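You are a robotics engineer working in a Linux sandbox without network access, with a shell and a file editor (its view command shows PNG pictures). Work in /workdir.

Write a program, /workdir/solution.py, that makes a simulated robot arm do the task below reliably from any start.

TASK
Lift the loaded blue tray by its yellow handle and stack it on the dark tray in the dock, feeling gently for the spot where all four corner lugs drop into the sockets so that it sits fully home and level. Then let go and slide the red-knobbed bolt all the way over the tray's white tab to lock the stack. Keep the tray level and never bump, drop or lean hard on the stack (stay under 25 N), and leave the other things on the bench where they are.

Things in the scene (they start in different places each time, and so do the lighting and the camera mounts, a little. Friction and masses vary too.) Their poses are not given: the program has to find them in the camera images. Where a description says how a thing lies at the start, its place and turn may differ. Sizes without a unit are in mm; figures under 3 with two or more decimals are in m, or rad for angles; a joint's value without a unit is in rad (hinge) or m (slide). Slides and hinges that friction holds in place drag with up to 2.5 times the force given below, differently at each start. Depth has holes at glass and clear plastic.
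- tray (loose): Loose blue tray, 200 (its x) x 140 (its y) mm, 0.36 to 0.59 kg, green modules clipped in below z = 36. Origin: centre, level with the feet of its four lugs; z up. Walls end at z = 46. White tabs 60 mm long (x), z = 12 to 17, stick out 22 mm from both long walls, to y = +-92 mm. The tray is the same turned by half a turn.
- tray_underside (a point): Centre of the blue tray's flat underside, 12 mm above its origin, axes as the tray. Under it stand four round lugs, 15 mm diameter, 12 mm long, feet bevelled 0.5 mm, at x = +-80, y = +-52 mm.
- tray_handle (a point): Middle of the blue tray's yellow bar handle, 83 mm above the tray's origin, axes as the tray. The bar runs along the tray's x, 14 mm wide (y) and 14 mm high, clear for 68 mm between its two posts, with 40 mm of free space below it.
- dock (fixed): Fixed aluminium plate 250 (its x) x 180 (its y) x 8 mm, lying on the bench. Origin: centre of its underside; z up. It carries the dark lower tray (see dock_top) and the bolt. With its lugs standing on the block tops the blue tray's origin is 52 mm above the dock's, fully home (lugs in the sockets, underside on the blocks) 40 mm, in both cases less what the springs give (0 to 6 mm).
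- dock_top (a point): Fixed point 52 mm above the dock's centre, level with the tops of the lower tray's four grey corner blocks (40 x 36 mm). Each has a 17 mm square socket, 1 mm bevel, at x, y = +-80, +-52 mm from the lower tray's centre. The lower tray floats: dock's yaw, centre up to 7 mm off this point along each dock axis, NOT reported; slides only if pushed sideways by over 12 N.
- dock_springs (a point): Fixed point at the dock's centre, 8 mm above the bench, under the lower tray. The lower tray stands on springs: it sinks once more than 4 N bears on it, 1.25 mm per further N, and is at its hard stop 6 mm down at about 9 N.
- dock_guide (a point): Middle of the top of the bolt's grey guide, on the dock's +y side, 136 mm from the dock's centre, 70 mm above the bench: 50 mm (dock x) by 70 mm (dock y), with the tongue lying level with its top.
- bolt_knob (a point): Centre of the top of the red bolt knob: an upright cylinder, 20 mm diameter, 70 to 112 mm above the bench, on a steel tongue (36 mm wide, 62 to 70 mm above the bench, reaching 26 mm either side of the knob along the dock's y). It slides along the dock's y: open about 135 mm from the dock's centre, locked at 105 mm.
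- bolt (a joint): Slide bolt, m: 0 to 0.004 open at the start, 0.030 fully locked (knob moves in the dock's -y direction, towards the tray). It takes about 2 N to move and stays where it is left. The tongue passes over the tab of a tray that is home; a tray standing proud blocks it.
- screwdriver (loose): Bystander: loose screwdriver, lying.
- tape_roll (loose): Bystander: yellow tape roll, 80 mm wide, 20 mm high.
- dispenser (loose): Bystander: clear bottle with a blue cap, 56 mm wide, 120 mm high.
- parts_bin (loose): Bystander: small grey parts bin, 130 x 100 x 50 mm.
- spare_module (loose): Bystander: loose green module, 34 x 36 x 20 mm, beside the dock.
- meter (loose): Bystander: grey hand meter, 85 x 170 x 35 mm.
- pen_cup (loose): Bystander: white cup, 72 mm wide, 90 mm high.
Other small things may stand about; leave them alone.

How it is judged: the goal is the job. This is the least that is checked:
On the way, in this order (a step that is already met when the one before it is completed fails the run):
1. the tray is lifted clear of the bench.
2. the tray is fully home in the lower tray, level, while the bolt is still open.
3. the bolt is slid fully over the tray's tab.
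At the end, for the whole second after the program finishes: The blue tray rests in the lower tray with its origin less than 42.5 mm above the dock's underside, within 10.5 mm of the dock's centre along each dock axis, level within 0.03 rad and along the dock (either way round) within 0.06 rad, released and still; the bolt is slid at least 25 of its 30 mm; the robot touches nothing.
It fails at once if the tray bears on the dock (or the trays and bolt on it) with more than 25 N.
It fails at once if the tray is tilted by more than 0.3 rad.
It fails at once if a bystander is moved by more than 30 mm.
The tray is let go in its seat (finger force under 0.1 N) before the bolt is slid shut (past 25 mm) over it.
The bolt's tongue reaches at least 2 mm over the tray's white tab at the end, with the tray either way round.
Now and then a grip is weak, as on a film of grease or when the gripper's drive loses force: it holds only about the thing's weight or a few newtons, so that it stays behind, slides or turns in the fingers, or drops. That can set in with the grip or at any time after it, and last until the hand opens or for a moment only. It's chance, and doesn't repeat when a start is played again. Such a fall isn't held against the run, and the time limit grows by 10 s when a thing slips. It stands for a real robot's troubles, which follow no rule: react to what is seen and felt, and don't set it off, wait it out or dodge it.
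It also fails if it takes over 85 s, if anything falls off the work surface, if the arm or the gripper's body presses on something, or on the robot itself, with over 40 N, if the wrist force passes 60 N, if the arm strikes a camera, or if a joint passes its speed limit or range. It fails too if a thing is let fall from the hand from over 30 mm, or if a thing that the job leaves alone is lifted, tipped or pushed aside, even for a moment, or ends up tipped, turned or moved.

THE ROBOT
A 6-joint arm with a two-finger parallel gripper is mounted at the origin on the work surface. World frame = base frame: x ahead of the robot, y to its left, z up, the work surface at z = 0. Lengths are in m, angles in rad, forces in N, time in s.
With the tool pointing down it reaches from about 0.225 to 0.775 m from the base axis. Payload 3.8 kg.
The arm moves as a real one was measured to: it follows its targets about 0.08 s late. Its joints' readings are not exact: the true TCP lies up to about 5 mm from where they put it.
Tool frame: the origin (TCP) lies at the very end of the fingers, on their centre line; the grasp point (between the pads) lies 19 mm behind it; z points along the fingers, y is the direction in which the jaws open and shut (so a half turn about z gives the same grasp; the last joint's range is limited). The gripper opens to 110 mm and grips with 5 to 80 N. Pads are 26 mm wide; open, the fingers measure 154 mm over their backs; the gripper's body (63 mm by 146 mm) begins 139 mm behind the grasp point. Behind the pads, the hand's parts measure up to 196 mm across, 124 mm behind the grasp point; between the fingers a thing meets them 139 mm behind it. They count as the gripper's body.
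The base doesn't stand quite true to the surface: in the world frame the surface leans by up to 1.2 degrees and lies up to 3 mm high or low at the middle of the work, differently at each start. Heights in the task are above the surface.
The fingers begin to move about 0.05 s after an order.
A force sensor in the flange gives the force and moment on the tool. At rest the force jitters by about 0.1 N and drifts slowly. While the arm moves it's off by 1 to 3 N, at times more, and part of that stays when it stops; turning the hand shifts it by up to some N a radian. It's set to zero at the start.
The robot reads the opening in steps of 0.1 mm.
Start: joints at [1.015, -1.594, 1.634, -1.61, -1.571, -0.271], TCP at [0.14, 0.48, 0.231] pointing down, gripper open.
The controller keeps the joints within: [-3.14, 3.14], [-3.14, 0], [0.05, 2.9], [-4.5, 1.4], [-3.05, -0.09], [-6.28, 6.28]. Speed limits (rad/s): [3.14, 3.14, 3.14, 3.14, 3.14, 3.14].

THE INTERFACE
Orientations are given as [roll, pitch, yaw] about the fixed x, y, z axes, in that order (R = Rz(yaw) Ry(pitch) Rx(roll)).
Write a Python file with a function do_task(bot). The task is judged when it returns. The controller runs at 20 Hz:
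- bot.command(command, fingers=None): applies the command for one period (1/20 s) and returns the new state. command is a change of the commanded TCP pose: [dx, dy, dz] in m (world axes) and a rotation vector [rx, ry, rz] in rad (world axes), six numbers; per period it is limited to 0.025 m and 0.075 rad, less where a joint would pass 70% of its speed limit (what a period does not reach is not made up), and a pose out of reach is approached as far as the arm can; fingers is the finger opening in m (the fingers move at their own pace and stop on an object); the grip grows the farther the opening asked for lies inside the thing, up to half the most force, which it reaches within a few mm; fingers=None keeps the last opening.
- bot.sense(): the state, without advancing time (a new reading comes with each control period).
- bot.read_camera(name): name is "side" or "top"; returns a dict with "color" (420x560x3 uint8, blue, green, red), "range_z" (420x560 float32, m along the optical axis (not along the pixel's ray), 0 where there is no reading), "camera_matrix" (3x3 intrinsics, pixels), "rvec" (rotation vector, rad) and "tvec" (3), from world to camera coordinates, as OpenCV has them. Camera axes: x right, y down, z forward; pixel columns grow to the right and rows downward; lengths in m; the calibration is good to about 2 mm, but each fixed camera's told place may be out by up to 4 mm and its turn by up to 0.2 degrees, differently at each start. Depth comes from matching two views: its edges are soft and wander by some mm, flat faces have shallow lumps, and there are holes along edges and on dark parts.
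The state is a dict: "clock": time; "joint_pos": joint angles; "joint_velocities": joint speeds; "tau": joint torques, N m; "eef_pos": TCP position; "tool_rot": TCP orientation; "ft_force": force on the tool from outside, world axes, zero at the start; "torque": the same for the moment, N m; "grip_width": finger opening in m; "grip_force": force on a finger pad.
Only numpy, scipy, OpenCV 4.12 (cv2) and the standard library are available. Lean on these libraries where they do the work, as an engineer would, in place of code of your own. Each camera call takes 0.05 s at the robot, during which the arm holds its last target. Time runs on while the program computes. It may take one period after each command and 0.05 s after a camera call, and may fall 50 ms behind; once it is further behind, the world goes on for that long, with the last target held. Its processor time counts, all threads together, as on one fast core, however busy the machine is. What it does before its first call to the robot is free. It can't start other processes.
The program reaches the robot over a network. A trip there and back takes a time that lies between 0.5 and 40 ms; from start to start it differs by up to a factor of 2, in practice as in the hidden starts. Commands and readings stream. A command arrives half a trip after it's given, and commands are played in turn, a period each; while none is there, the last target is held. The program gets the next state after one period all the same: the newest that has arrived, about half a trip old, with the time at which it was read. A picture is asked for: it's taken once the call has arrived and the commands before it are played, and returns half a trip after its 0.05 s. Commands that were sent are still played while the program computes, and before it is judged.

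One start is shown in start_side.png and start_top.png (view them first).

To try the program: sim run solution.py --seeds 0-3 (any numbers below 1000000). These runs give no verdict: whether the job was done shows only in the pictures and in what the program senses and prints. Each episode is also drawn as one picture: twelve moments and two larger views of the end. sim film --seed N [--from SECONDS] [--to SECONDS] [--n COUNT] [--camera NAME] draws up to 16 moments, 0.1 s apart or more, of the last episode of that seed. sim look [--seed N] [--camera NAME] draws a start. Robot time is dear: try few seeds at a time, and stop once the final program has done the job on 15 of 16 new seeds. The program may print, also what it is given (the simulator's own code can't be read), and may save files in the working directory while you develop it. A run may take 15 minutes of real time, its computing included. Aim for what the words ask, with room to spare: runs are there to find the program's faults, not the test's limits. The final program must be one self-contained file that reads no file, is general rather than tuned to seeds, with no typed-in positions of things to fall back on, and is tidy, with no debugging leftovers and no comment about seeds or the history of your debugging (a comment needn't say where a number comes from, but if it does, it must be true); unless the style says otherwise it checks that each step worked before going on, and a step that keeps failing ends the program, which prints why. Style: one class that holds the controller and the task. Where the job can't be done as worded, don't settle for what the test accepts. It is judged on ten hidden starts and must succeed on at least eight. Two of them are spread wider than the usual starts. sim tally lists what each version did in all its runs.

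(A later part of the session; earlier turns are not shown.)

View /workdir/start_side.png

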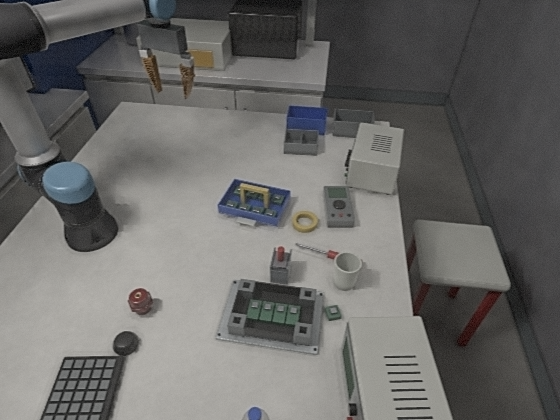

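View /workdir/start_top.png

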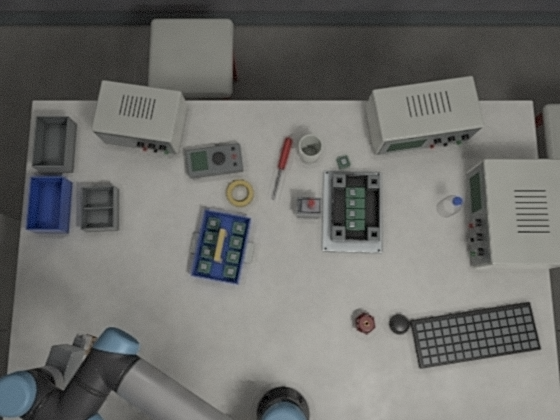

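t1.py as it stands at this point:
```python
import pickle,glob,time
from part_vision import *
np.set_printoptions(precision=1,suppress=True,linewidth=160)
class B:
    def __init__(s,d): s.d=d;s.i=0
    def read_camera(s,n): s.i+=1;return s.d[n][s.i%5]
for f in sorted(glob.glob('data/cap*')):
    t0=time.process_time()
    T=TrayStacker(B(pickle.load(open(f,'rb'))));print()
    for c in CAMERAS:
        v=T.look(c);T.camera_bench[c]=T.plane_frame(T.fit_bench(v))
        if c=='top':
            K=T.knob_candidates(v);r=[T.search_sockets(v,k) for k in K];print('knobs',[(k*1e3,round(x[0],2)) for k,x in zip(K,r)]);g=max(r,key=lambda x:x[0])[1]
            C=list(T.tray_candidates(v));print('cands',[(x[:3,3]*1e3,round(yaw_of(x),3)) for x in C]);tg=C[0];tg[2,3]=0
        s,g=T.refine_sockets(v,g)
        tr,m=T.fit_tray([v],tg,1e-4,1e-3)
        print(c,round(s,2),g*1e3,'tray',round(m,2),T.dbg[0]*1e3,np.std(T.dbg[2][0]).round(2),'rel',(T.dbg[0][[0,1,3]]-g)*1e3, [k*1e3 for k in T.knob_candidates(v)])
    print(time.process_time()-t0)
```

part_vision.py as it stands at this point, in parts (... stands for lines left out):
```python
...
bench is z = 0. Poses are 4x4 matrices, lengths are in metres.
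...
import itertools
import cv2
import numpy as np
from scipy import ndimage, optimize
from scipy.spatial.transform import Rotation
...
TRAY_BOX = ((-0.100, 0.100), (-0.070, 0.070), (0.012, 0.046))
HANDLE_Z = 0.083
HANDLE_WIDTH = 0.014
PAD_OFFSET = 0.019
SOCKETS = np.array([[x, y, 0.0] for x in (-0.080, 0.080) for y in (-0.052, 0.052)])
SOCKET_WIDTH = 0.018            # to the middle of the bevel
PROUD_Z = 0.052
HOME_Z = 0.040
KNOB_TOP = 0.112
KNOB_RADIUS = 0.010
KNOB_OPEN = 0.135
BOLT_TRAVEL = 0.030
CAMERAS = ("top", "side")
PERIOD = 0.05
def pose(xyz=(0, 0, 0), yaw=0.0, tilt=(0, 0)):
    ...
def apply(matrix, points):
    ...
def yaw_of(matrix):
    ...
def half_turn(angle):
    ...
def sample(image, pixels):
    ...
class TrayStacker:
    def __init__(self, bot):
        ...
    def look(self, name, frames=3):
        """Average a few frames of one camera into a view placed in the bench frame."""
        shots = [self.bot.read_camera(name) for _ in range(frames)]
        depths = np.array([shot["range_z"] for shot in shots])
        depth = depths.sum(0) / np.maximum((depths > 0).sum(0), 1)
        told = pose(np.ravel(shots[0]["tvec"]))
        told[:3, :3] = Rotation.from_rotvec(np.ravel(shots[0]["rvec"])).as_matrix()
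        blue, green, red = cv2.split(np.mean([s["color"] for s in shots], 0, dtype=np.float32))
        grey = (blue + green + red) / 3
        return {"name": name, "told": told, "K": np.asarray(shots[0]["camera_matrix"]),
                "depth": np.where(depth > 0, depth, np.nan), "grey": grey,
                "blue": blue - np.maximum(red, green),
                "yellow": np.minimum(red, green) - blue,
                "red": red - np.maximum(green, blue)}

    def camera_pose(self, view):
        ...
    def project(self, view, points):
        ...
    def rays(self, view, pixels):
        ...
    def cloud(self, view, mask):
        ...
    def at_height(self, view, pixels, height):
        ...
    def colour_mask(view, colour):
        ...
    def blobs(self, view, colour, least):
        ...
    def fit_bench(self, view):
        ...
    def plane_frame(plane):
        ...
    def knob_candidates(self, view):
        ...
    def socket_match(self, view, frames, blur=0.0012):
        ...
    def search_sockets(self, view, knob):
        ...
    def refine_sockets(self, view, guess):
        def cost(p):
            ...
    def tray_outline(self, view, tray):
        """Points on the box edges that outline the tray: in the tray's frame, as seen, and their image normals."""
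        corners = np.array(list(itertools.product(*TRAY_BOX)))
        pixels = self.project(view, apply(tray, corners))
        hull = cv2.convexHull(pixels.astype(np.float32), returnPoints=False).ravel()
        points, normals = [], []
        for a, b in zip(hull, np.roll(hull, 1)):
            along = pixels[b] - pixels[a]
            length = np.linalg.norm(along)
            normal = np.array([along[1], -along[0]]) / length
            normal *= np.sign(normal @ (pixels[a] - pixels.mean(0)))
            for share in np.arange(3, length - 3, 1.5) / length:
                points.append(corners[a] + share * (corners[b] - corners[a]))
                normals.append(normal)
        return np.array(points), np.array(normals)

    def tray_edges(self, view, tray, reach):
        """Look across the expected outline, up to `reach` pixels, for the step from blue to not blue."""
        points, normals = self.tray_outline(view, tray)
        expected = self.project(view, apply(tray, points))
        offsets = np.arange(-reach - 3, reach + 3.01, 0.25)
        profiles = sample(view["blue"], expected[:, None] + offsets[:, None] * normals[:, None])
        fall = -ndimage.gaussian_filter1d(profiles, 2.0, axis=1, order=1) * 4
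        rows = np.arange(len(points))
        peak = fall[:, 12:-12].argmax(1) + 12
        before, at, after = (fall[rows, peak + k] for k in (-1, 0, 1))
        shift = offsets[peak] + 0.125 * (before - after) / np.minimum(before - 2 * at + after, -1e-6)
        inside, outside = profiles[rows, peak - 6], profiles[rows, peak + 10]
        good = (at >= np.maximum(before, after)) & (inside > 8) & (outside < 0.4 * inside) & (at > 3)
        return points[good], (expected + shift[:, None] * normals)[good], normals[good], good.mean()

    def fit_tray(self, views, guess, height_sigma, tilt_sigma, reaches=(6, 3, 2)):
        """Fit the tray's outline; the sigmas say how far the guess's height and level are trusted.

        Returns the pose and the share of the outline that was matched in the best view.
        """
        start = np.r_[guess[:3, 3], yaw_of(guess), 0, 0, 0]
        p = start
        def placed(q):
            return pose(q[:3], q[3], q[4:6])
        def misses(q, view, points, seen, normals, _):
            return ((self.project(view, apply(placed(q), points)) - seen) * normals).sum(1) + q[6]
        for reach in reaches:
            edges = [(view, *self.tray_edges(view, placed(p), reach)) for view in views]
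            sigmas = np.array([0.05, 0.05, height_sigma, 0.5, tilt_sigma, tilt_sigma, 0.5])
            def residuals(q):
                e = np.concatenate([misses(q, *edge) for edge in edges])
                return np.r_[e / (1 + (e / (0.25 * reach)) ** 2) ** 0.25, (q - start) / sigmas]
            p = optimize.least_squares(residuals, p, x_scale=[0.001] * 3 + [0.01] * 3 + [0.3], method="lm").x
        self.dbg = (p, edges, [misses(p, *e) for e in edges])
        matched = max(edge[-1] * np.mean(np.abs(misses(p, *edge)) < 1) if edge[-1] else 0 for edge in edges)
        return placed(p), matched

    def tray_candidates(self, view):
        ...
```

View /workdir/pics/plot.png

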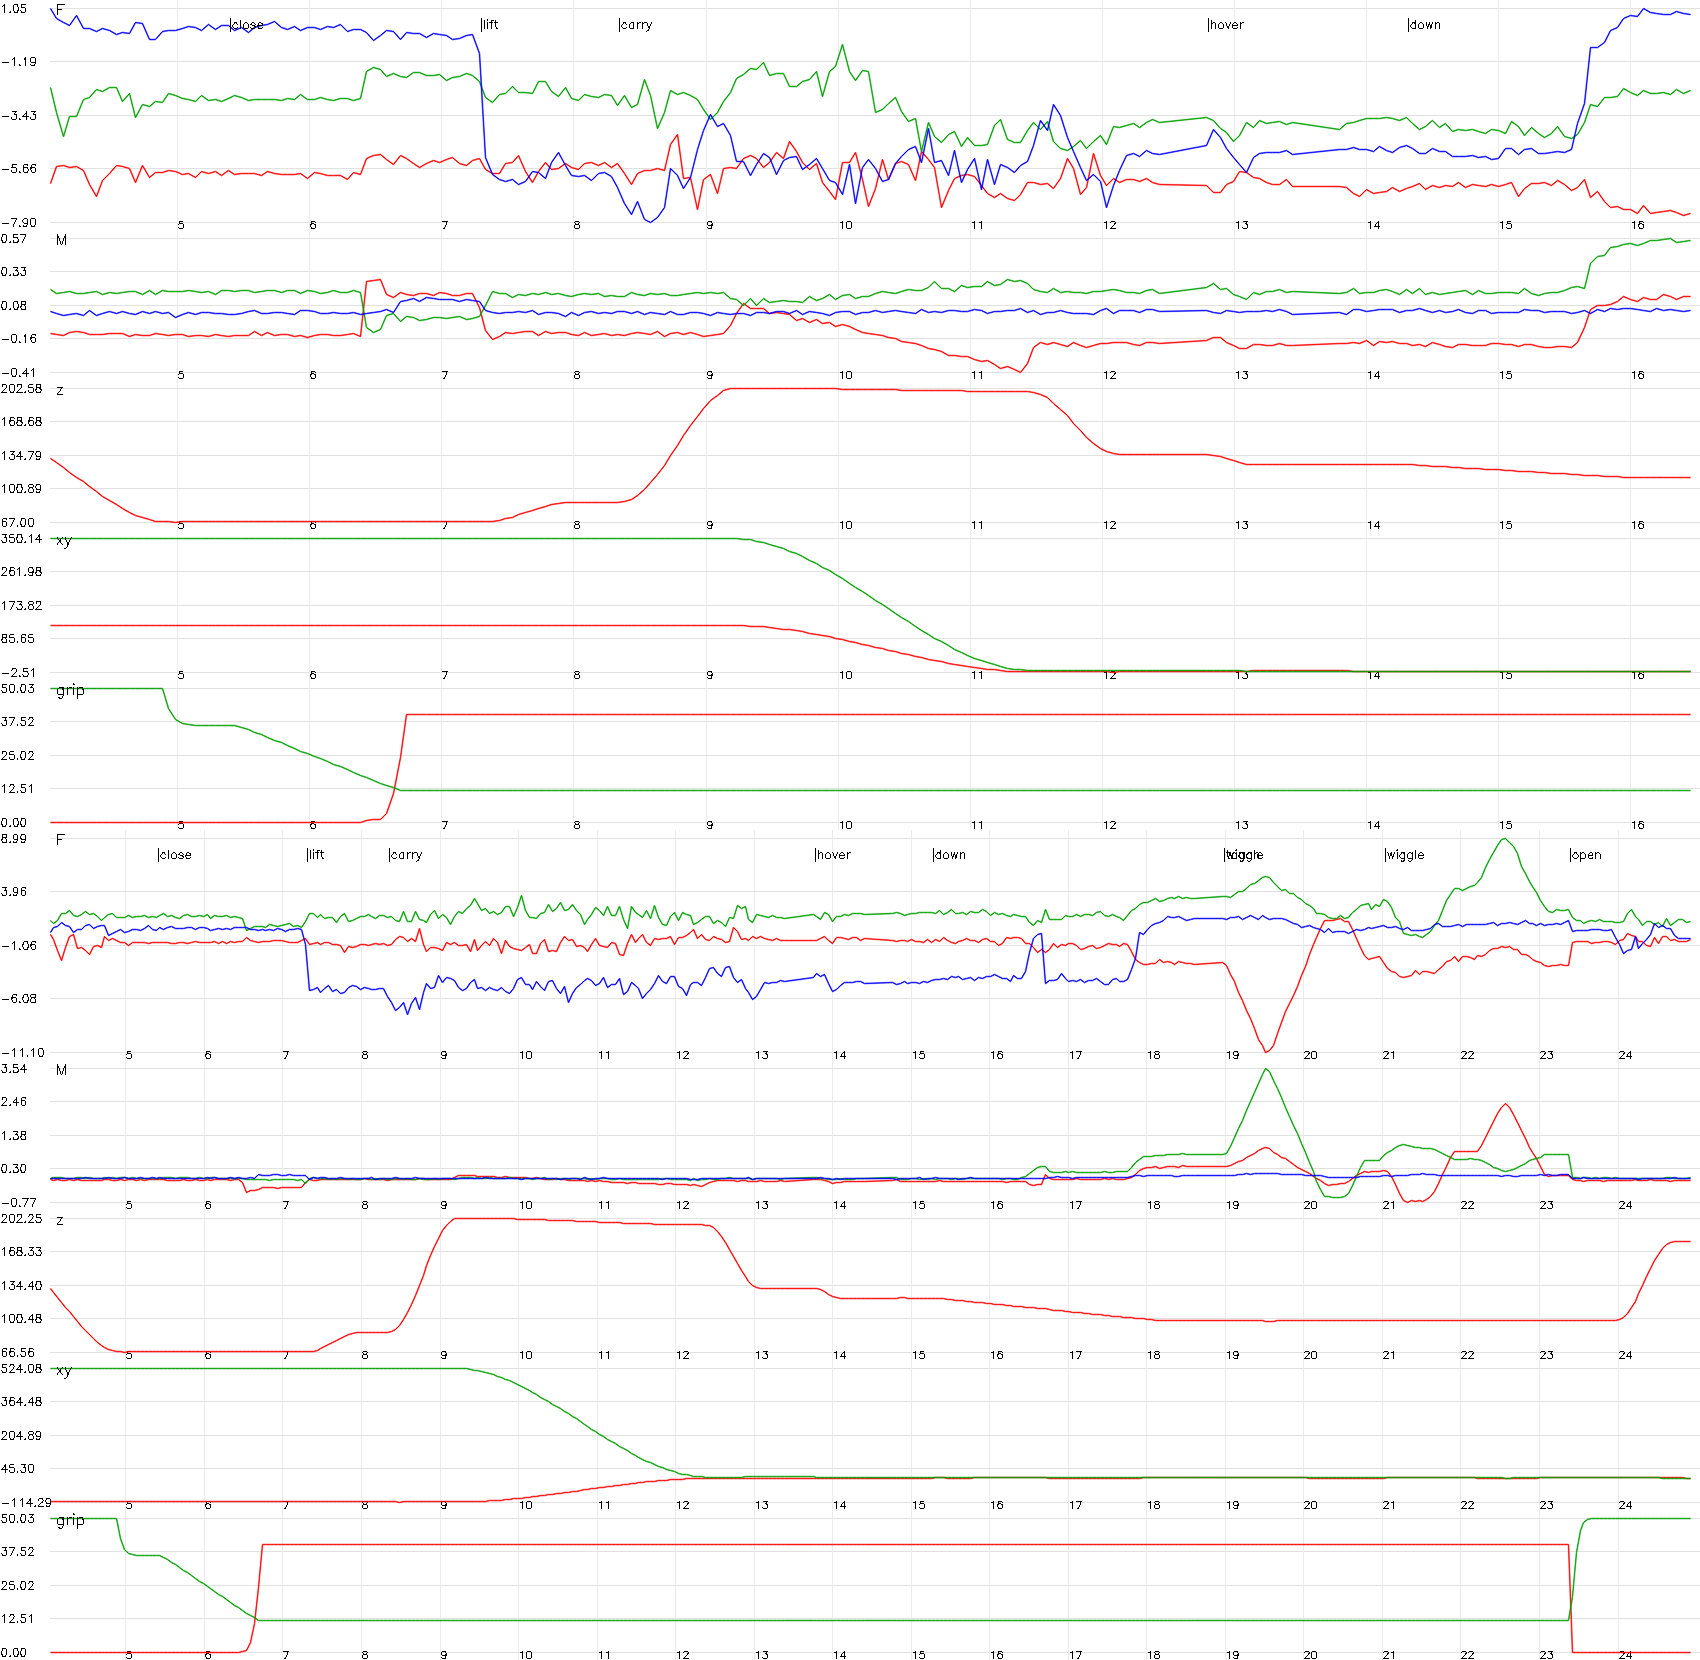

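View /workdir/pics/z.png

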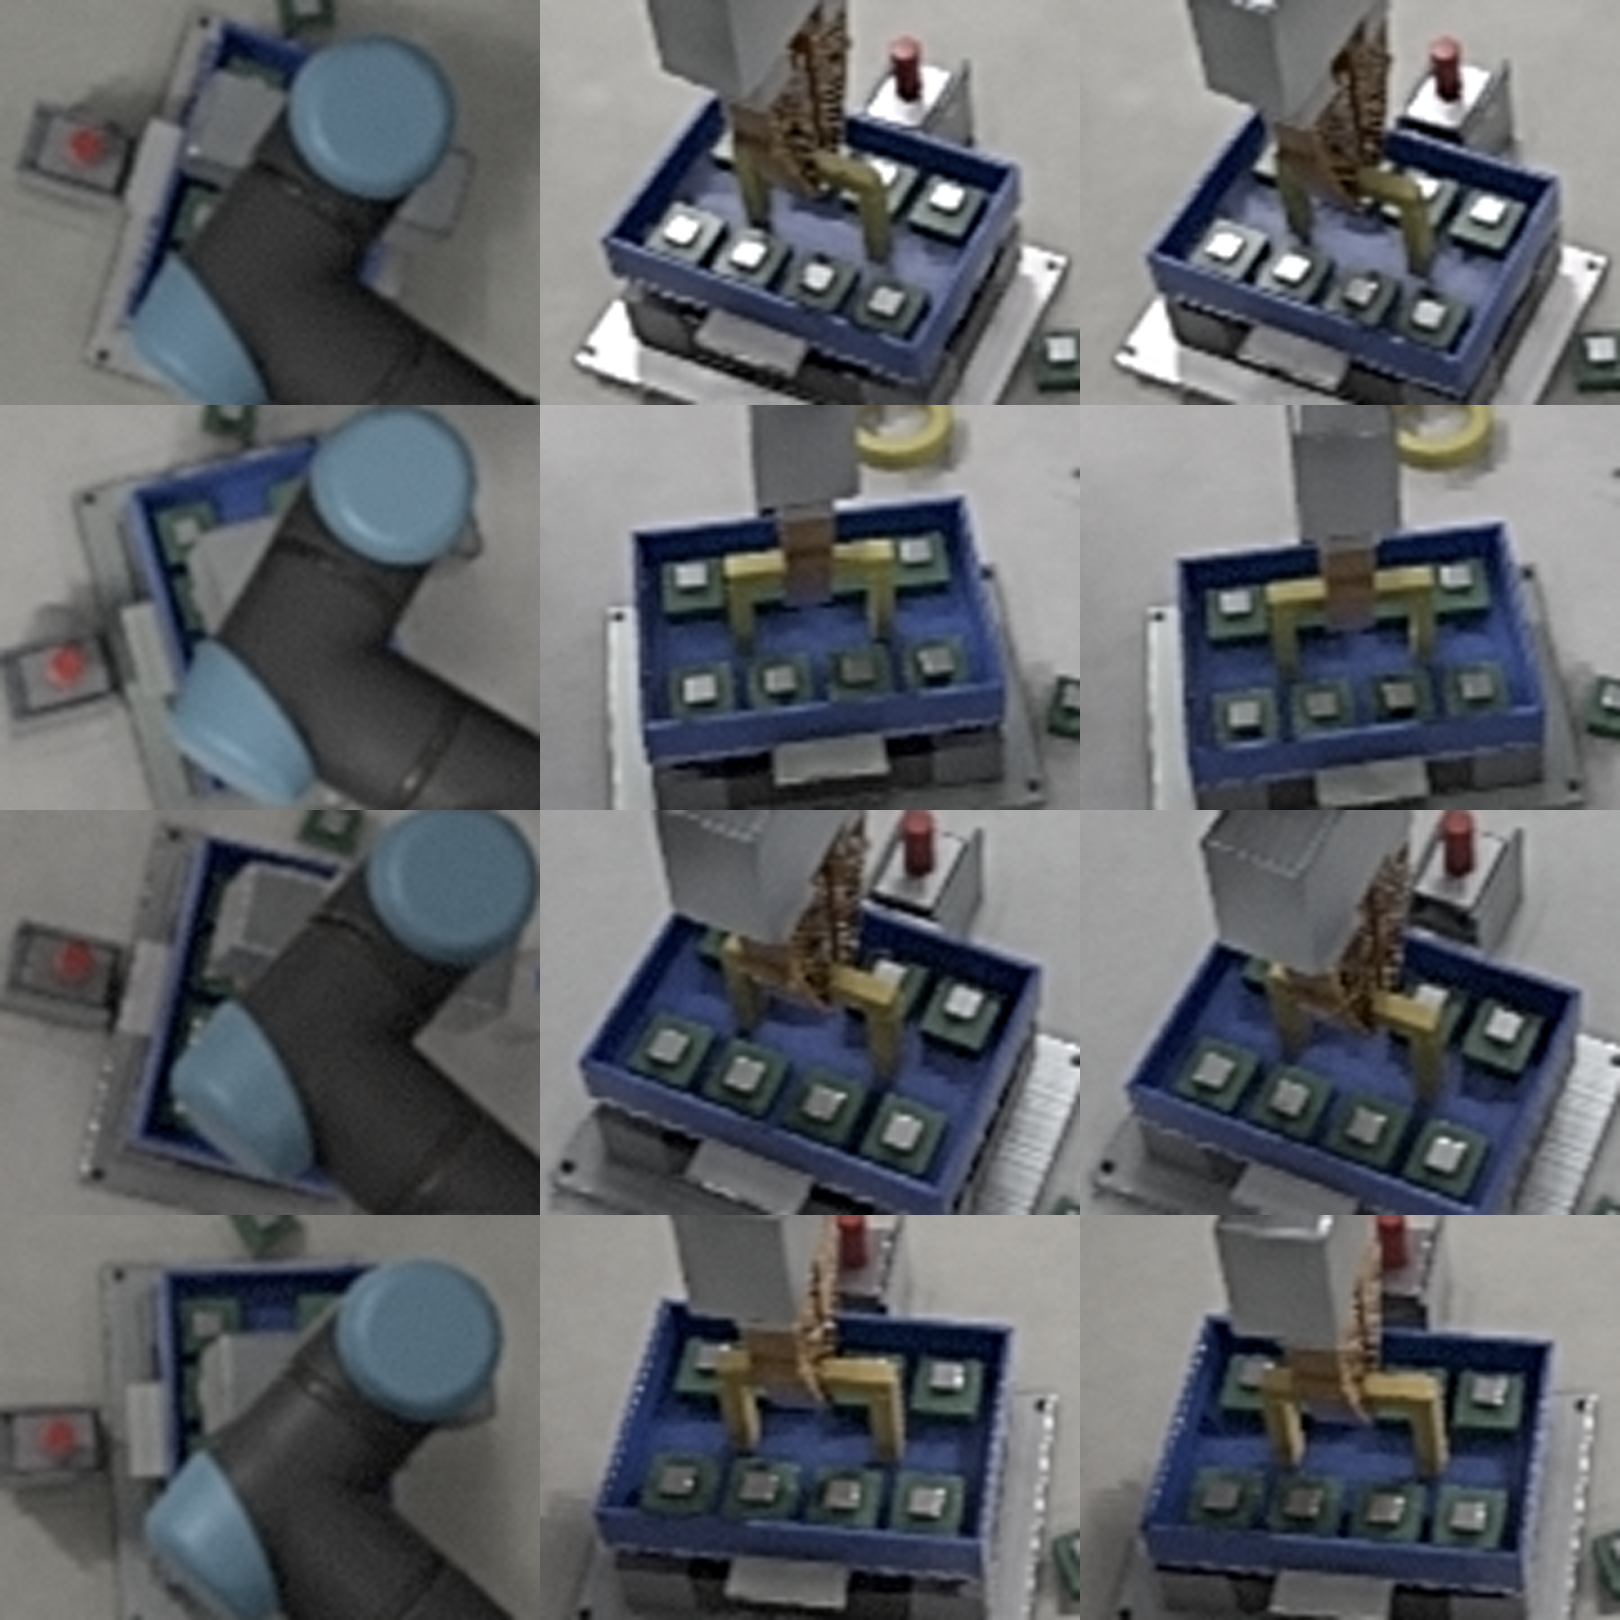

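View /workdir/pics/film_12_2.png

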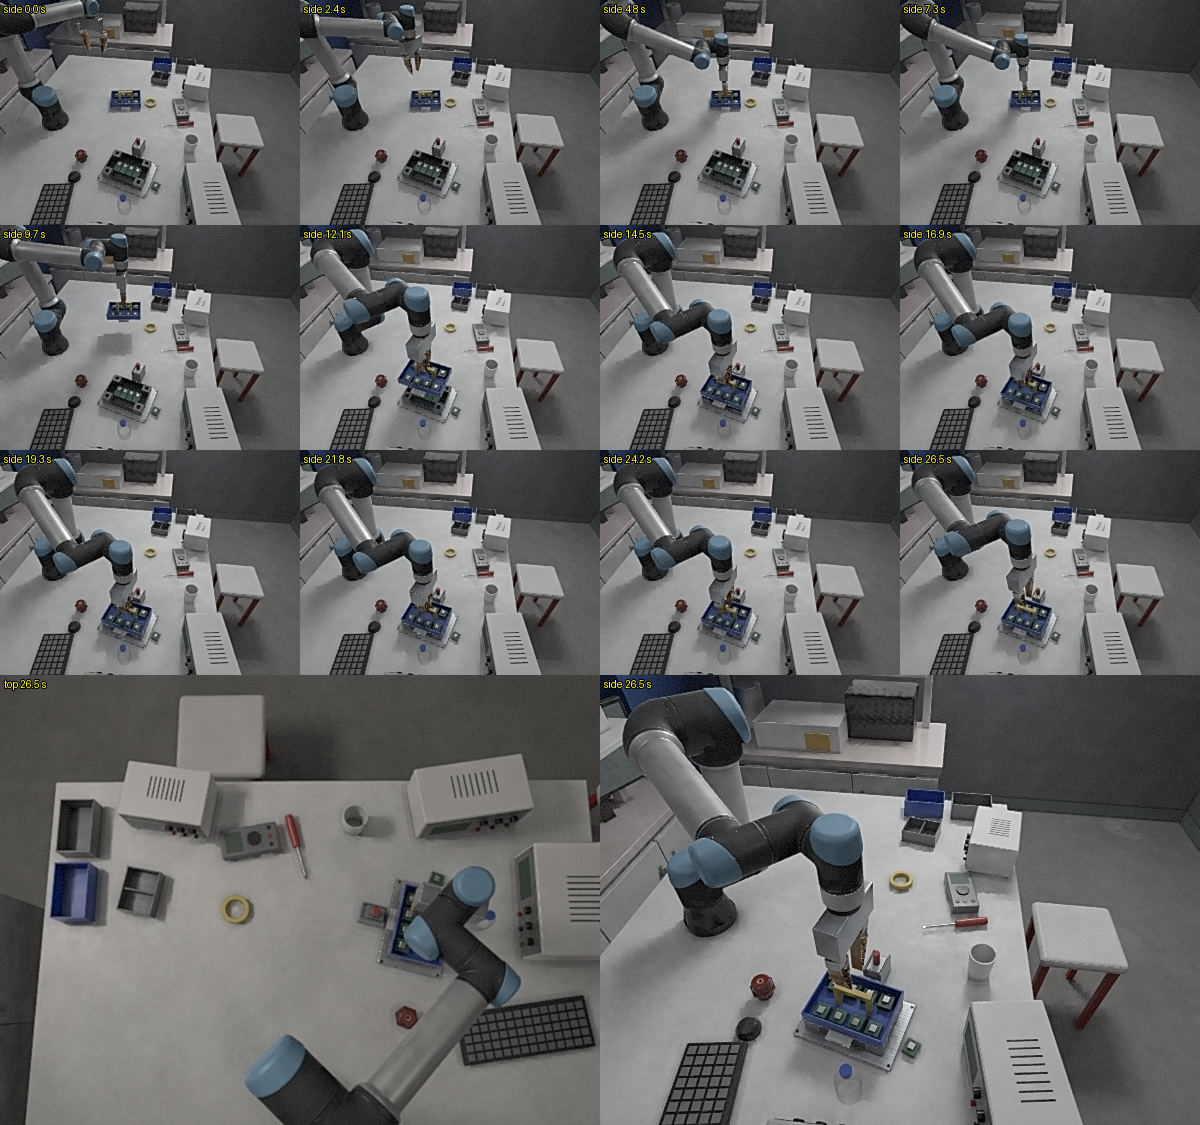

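```bash
cd /workdir; cat > v4.py <<'E'
import pickle,glob
from part_vision import *
np.set_printoptions(precision=1,suppress=True,linewidth=160)
rows=[]
for f in ['14172609903','14172406705','14172406706','14172408947']:
    d=pickle.load(open(f'data/run_{f}.pkl','rb'));T=TrayStacker(None);vars(T).update(d['att']);r=[]
    c=d['cams'][17:20]
    class B:
        it=iter(c)
        def read_camera(s,n): return next(s.it)[2]
    T.bot=B();v=T.look('side');t,m=T.fit_tray([v],T.seat@pose((0,0,.0616)),1e-4,1e-3)
    u,w=T.project(v,T.seat[:3,3]+[0,0,.09]).astype(int)
    col=np.mean([x[2]['color'] for x in c],0);S=6
    ycc=cv2.cvtColor(col.astype('f4'),cv2.COLOR_BGR2YCrCb)
    for im in (col,np.dstack([v['blue']*3+60]*3),np.dstack([ycc[...,2]*5+60]*3)):
        im=cv2.resize(np.clip(im,0,255).astype('u1')[w-38:w+38,u-52:u+52],None,fx=S,fy=S,interpolation=cv2.INTER_NEAREST)
        for p in T.dbg[1][0][2]: cv2.circle(im,tuple(((p-[u-52,w-38]+.5)*S).astype(int)),1,(0,0,255),-1)
        r.append(im)
    rows.append(np.hstack(r))
cv2.imwrite('pics/z.png',np.vstack(rows))
E
python3 v4.py
```

View /workdir/pics/z.png

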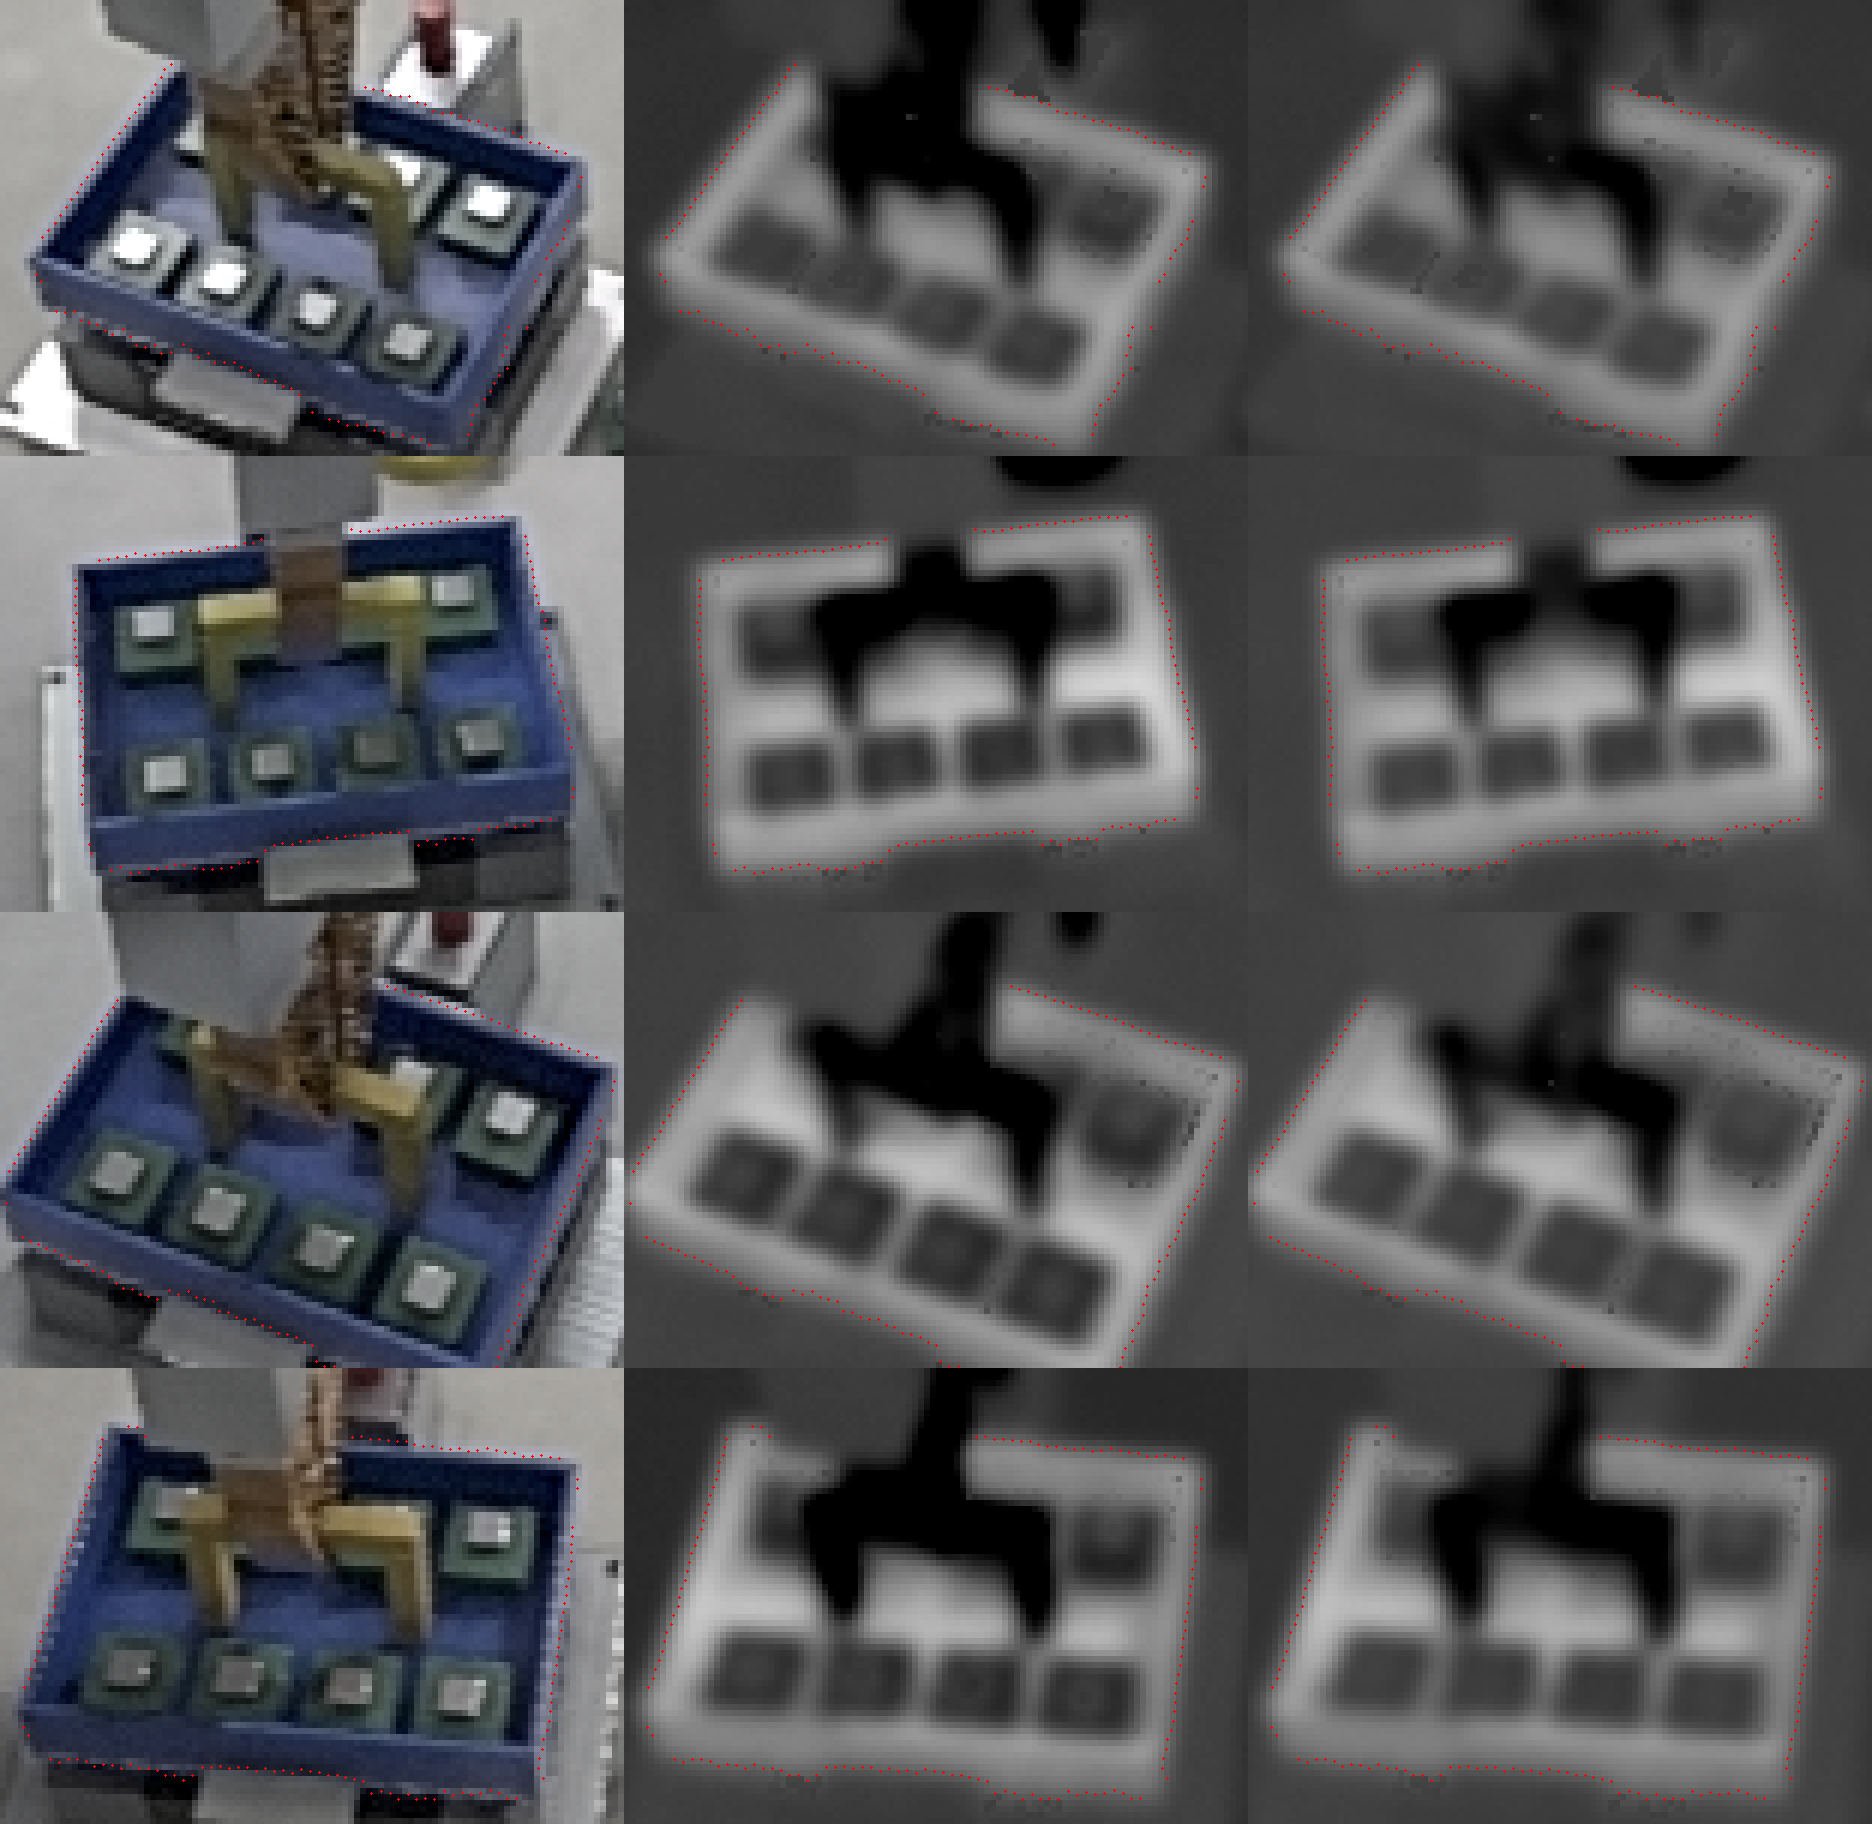

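```bash
cd /workdir; python3 - <<'E'
s=open('part_vision.py').read()
s=s.replace('''"blue": blue - np.maximum(red, green),''','''"blue": blue - (red + 2 * green) / 3,''')
a=s.index("        offsets = np.arange(-reach - 3");b=s.index("    def fit_tray")
s=s[:a]+'''        offsets = np.arange(-reach - 4, reach + 4.01, 0.25)
        profiles = sample(view["blue"], expected[:, None] + offsets[:, None] * normals[:, None])
        fall = -ndimage.gaussian_filter1d(profiles, 4.0, axis=1, order=1)
        peak = fall[:, 16:-16].argmax(1) + 16
        window = np.take_along_axis(profiles, peak[:, None] + np.arange(-12, 13), axis=1)
        inside, outside = window[:, :5].mean(1), window[:, -5:].mean(1)
        filled = (window - outside[:, None]) / np.maximum(inside - outside, 1)[:, None]
        shift = offsets[peak] + 0.25 * (filled[:, 4:-4] - 0.5).sum(1)
        good = (inside - outside > 10) & (outside < 0.4 * inside) & (np.abs(shift - offsets[peak]) < 0.7)
        return points[good], (expected + shift[:, None] * normals)[good], normals[good], good.mean()

'''+s[b:]
s=s.replace('''        return np.array(points), np.array(normals)
''','''        points, normals = np.array(points), np.array(normals)
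        at_tab = (np.abs(points[:, 0]) < 0.04) & (points[:, 2] < 0.02)
        return points[~at_tab], normals[~at_tab]
''')
open('part_vision.py','w').write(s)
E
OMP_NUM_THREADS=1 python3 t1.py | grep -E '^(top|side)' | cut -c1-150
cat > v5.py <<'E'
import pickle,glob
from part_vision import *
np.set_printoptions(precision=1,suppress=True,linewidth=160)
for f in ['14172609903','14172406705','14172406706','14172408947']:
    d=pickle.load(open(f'data/run_{f}.pkl','rb'));T=TrayStacker(None);vars(T).update(d['att']);print()
    for k in range(8,len(d['cams']),6):
        c=d['cams'][k:k+6]
        class B:
            it=iter(c)
            def read_camera(s,n): return next(s.it)[2]
        T.bot=B();V=[T.look(n) for n in CAMERAS];st=d['log'][c[0][0]-1][2]
        H=np.linalg.inv(T.bench)@pose(st["eef_pos"], st["tool_rot"][2], st["tool_rot"][:2])@np.diag([1.,-1,-1,1])@pose((0,0,-.064))
        if k==26:H[2,3]=.039
        def rel(t,A): r=np.linalg.inv(A)@t;return np.r_[r[:3,3],yaw_of(r)]*1e3
        t,m=T.fit_tray(V[1:],H,1e-4,1e-3);o=['seat',rel(t,T.seat),'hand',rel(t,H),round(m,2),T.dbg[0][6].round(2),T.dbg[2][0].std().round(2)]
        t,m=T.fit_tray(V,H,.02,.1);print(*o,'| both',rel(t,T.seat),T.dbg[0][4:]*1e3)
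E
python3 v5.py
```

```text
top 0.94 [ 500.6 -277.6 -246.1] tray 1.0 [  388.3   240.3     0.  -2973.      0.      0.    459. ] 0.17 rel [ -112.4   517.9 -2726.9] [array([ 536.5, 
side 0.97 [ 504.8 -278.  -245.7] tray 0.76 [  393.2   239.5     0.  -2981.1     0.     -0.    -16.3] 0.24 rel [ -111.7   517.4 -2735.4] [array([  77.8
top 0.94 [ 438.3 -137.7 -291.7] tray 1.0 [ 560.4  209.1    0.  2586.9    0.    -0.   360.8] 0.17 rel [ 122.1  346.9 2878.6] [array([475.5, -18.3,  94.
side 0.98 [ 438.1 -138.3 -289.2] tray 0.97 [ 557.2  211.9   -0.  2579.8   -0.    -0.   134.1] 0.42 rel [ 119.1  350.2 2869. ] [array([473.5, -19.5,  9
top 0.94 [ 464.8 -237.8   48.3] tray 0.97 [ 515.1  263.2   -0.  1224.6    0.     0.   371.7] 0.41 rel [  50.3  501.1 1176.3] [array([ 455. , -100.2,  
side 0.95 [ 470.3 -237.3   47.7] tray 0.79 [ 518.6  262.    -0.  1228.     0.    -0.  -219. ] 0.94 rel [  48.4  499.3 1180.2] [array([  75. , 1089.7, 
top 0.94 [ 529.2 -152.9  272.1] tray 1.0 [  446.6   233.9     0.  -1209.3    -0.      0.    310.1] 0.25 rel [  -82.5   386.8 -1481.3] [array([493.5, -
side 0.95 [ 529.4 -158.8  269.6] tray 0.88 [  446.6   230.2    -0.  -1205.9    -0.     -0.1    49. ] 0.61 rel [  -82.9   389.  -1475.4] [array([493.1,
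top 0.94 [ 547.6 -158.8 -130. ] tray 1.0 [ 362.2  229.3   -0.  1454.4   -0.    -0.   392.6] 0.24 rel [-185.3  388.2 1584.4] [array([572.5, -37. ,  94.
side 0.97 [ 547.2 -160.2 -127.1] tray 0.8 [ 358.8  227.6   -0.  1458.6    0.    -0.   -88.9] 0.83 rel [-188.4  387.8 1585.7] [array([569.6, -38. ,  94
top 0.94 [ 536.6 -141.5 -255.7] tray 0.99 [  450.1   182.7    -0.  -2413.     -0.      0.    428.7] 0.35 rel [  -86.6   324.2 -2157.3] [array([566.8, 
side 0.96 [ 541.6 -142.7 -251.3] tray 0.92 [  452.5   185.2    -0.  -2400.4    -0.     -0.     38.1] 0.41 rel [  -89.1   327.9 -2149.1] [array([  66.4
top 0.95 [ 553.6 -160.5 -164.4] tray 0.99 [  453.4   310.5    -0.  -2224.     -0.     -0.    669.5] 0.44 rel [ -100.3   471.  -2059.6] [array([573. , 
side 0.95 [ 550.1 -157.6 -163.2] tray 0.94 [  447.5   314.4     0.  -2204.2    -0.      0.     67.1] 0.39 rel [ -102.6   472.  -2041. ] [array([567.1,
top 0.94 [ 468.5 -156.7  -72.4] tray 0.91 [  554.5   330.5     0.  -2844.5    -0.      0.    359. ] 0.59 rel [   86.    487.2 -2772.1] [array([476.9, 
side 0.95 [ 467.7 -149.8  -75.9] tray 0.73 [  554.3   339.4     0.  -2850.3     0.     -0.     89.3] 0.43 rel [   86.6   489.2 -2774.4] [array([476.4,

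seat [-3.4  1.5 71.6 10.7] hand [-3.   1.4 -0.  10.7] 0.72 -0.26 0.6 | both [-1.3  1.1 73.8 -8.8] [ 22.1   5.8 -37.3]
seat [  0.1  -0.3  61.6 -15.3] hand [-2.8  1.3 -0.  -0.4] 0.69 -0.13 0.67 | both [  2.   -0.6  64.2 -31.4] [ 39.5  -1.3 -71.8]
seat [ 0.  -0.9 48.3 -1.4] hand [-2.5  0.7 -0.   2.8] 0.79 -0.11 0.49 | both [  1.7  -1.   50.4 -18.1] [ 27.  -13.6  14.3]

seat [ 0.6  4.3 71.6 -3.3] hand [ 0.9  4.  -0.  -3.3] 0.88 0.14 0.42 | both [ 1.   5.4 70.5 -5.8] [ 12.   -5.8 204.9]
seat [-0.   0.1 61.6 -1.5] hand [ 1.1  4.  -0.  -5. ] 0.92 0.11 0.3 | both [ 0.1  1.5 59.9 -3.1] [ 11.1  -1.5 182.4]
seat [ 0.4 -0.8 38.5  4. ] hand [ 1.5  3.5 -0.  -0.6] 0.93 -0.02 0.22 | both [ 0.7  0.3 36.8 -0.8] [ -5.6  -6.2 129.2]
seat [ 0.6 -0.8 39.   2.6] hand [ 1.8  3.6 -0.  -2. ] 0.94 -0.01 0.52 | both [ 0.6 -0.9 39.   3.5] [-5.3  3.1 84.4]

seat [-2.8  3.7 71.5 -2.7] hand [-2.5  3.5 -0.  -2.6] 0.67 -0.45 0.72 | both [ -2.4   4.9  72.  -15.1] [  66.8   -2.6 -392.3]
seat [-0.7  0.2 61.5 -5.6] hand [-2.7  3.3 -0.  -2.5] 0.73 -0.45 0.55 | both [ -0.1   1.6  62.1 -19.9] [  72.4   -9.8 -444.7]
seat [-0.4 -0.5 38.7 -1.5] hand [-2.9  2.7 -0.  -1.4] 0.76 -0.33 0.47 | both [  0.3   1.1  39.3 -12.6] [  61.2  -10.4 -382.1]
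seat [-0.8 -0.1 39.  -4. ] hand [-3.7  3.3 -0.  -3.8] 0.86 -0.34 0.52 | both [-0.3  1.3 39.6 -5.6] [  64.1    6.6 -495.4]

seat [ 0.1  1.6 71.5  3.5] hand [ 0.4  1.3 -0.   3.5] 0.82 -0.24 0.54 | both [ 1.   0.2 74.   7.8] [  -0.8   12.  -178.7]
seat [-0.2 -0.4 61.6  1.7] hand [ 0.5  1.2 -0.   4.5] 0.83 -0.18 0.48 | both [ 0.5  0.1 62.2 -7.3] [ 20.1  -3.8 -77.2]
seat [ 0.3 -0.4 47.5  0.8] hand [ 1.   1.3 -0.   3.9] 0.85 -0.09 0.4 | both [ 1.4 -1.1 49.6  0.8] [ 13.2   5.3 -48.6]
```

```bash
cd /workdir; cat > v6.py <<'E'
import pickle,glob
from part_vision import *
rows=[]
for f in ['14172609903','14172406705','14172406706','14172408947']:
    d=pickle.load(open(f'data/run_{f}.pkl','rb'));T=TrayStacker(None);vars(T).update(d['att']);r=[]
    c=d['cams'][23:26]
    class B:
        it=iter(c)
        def read_camera(s,n): return next(s.it)[2]
    z=d['log'][c[0][0]-1][2]['eef_pos'];z=apply(np.linalg.inv(T.bench),z)[2]-.064
    T.bot=B();v=T.look('side');t,m=T.fit_tray([v],T.seat@pose((0,0,z)),1e-4,1e-3)
    u,w=T.project(v,T.seat[:3,3]+[0,0,.08]).astype(int)
    col=np.mean([x[2]['color'] for x in c],0);S=8
    im=cv2.resize(np.clip(col*1.3,0,255).astype('u1')[w-42:w+42,u-56:u+56],None,fx=S,fy=S,interpolation=cv2.INTER_CUBIC)
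    X=lambda p:tuple(((p-[u-56,w-42]+.5)*S).round().astype(int))
    for p in T.dbg[1][0][2]: cv2.circle(im,X(p),2,(0,0,255),-1)
    C=np.array(list(itertools.product(*TRAY_BOX)))
    for a in C:
        for b in C:
            if (a!=b).sum()==1:
                for s in np.linspace(0,1,30): cv2.circle(im,X(T.project(v,apply(t,a+s*(b-a)))),1,(0,255,0),-1)
    rows.append(im)
cv2.imwrite('pics/z.png',np.vstack([np.hstack(rows[:2]),np.hstack(rows[2:])]))
E
python3 v6.py
```

View /workdir/pics/z.png

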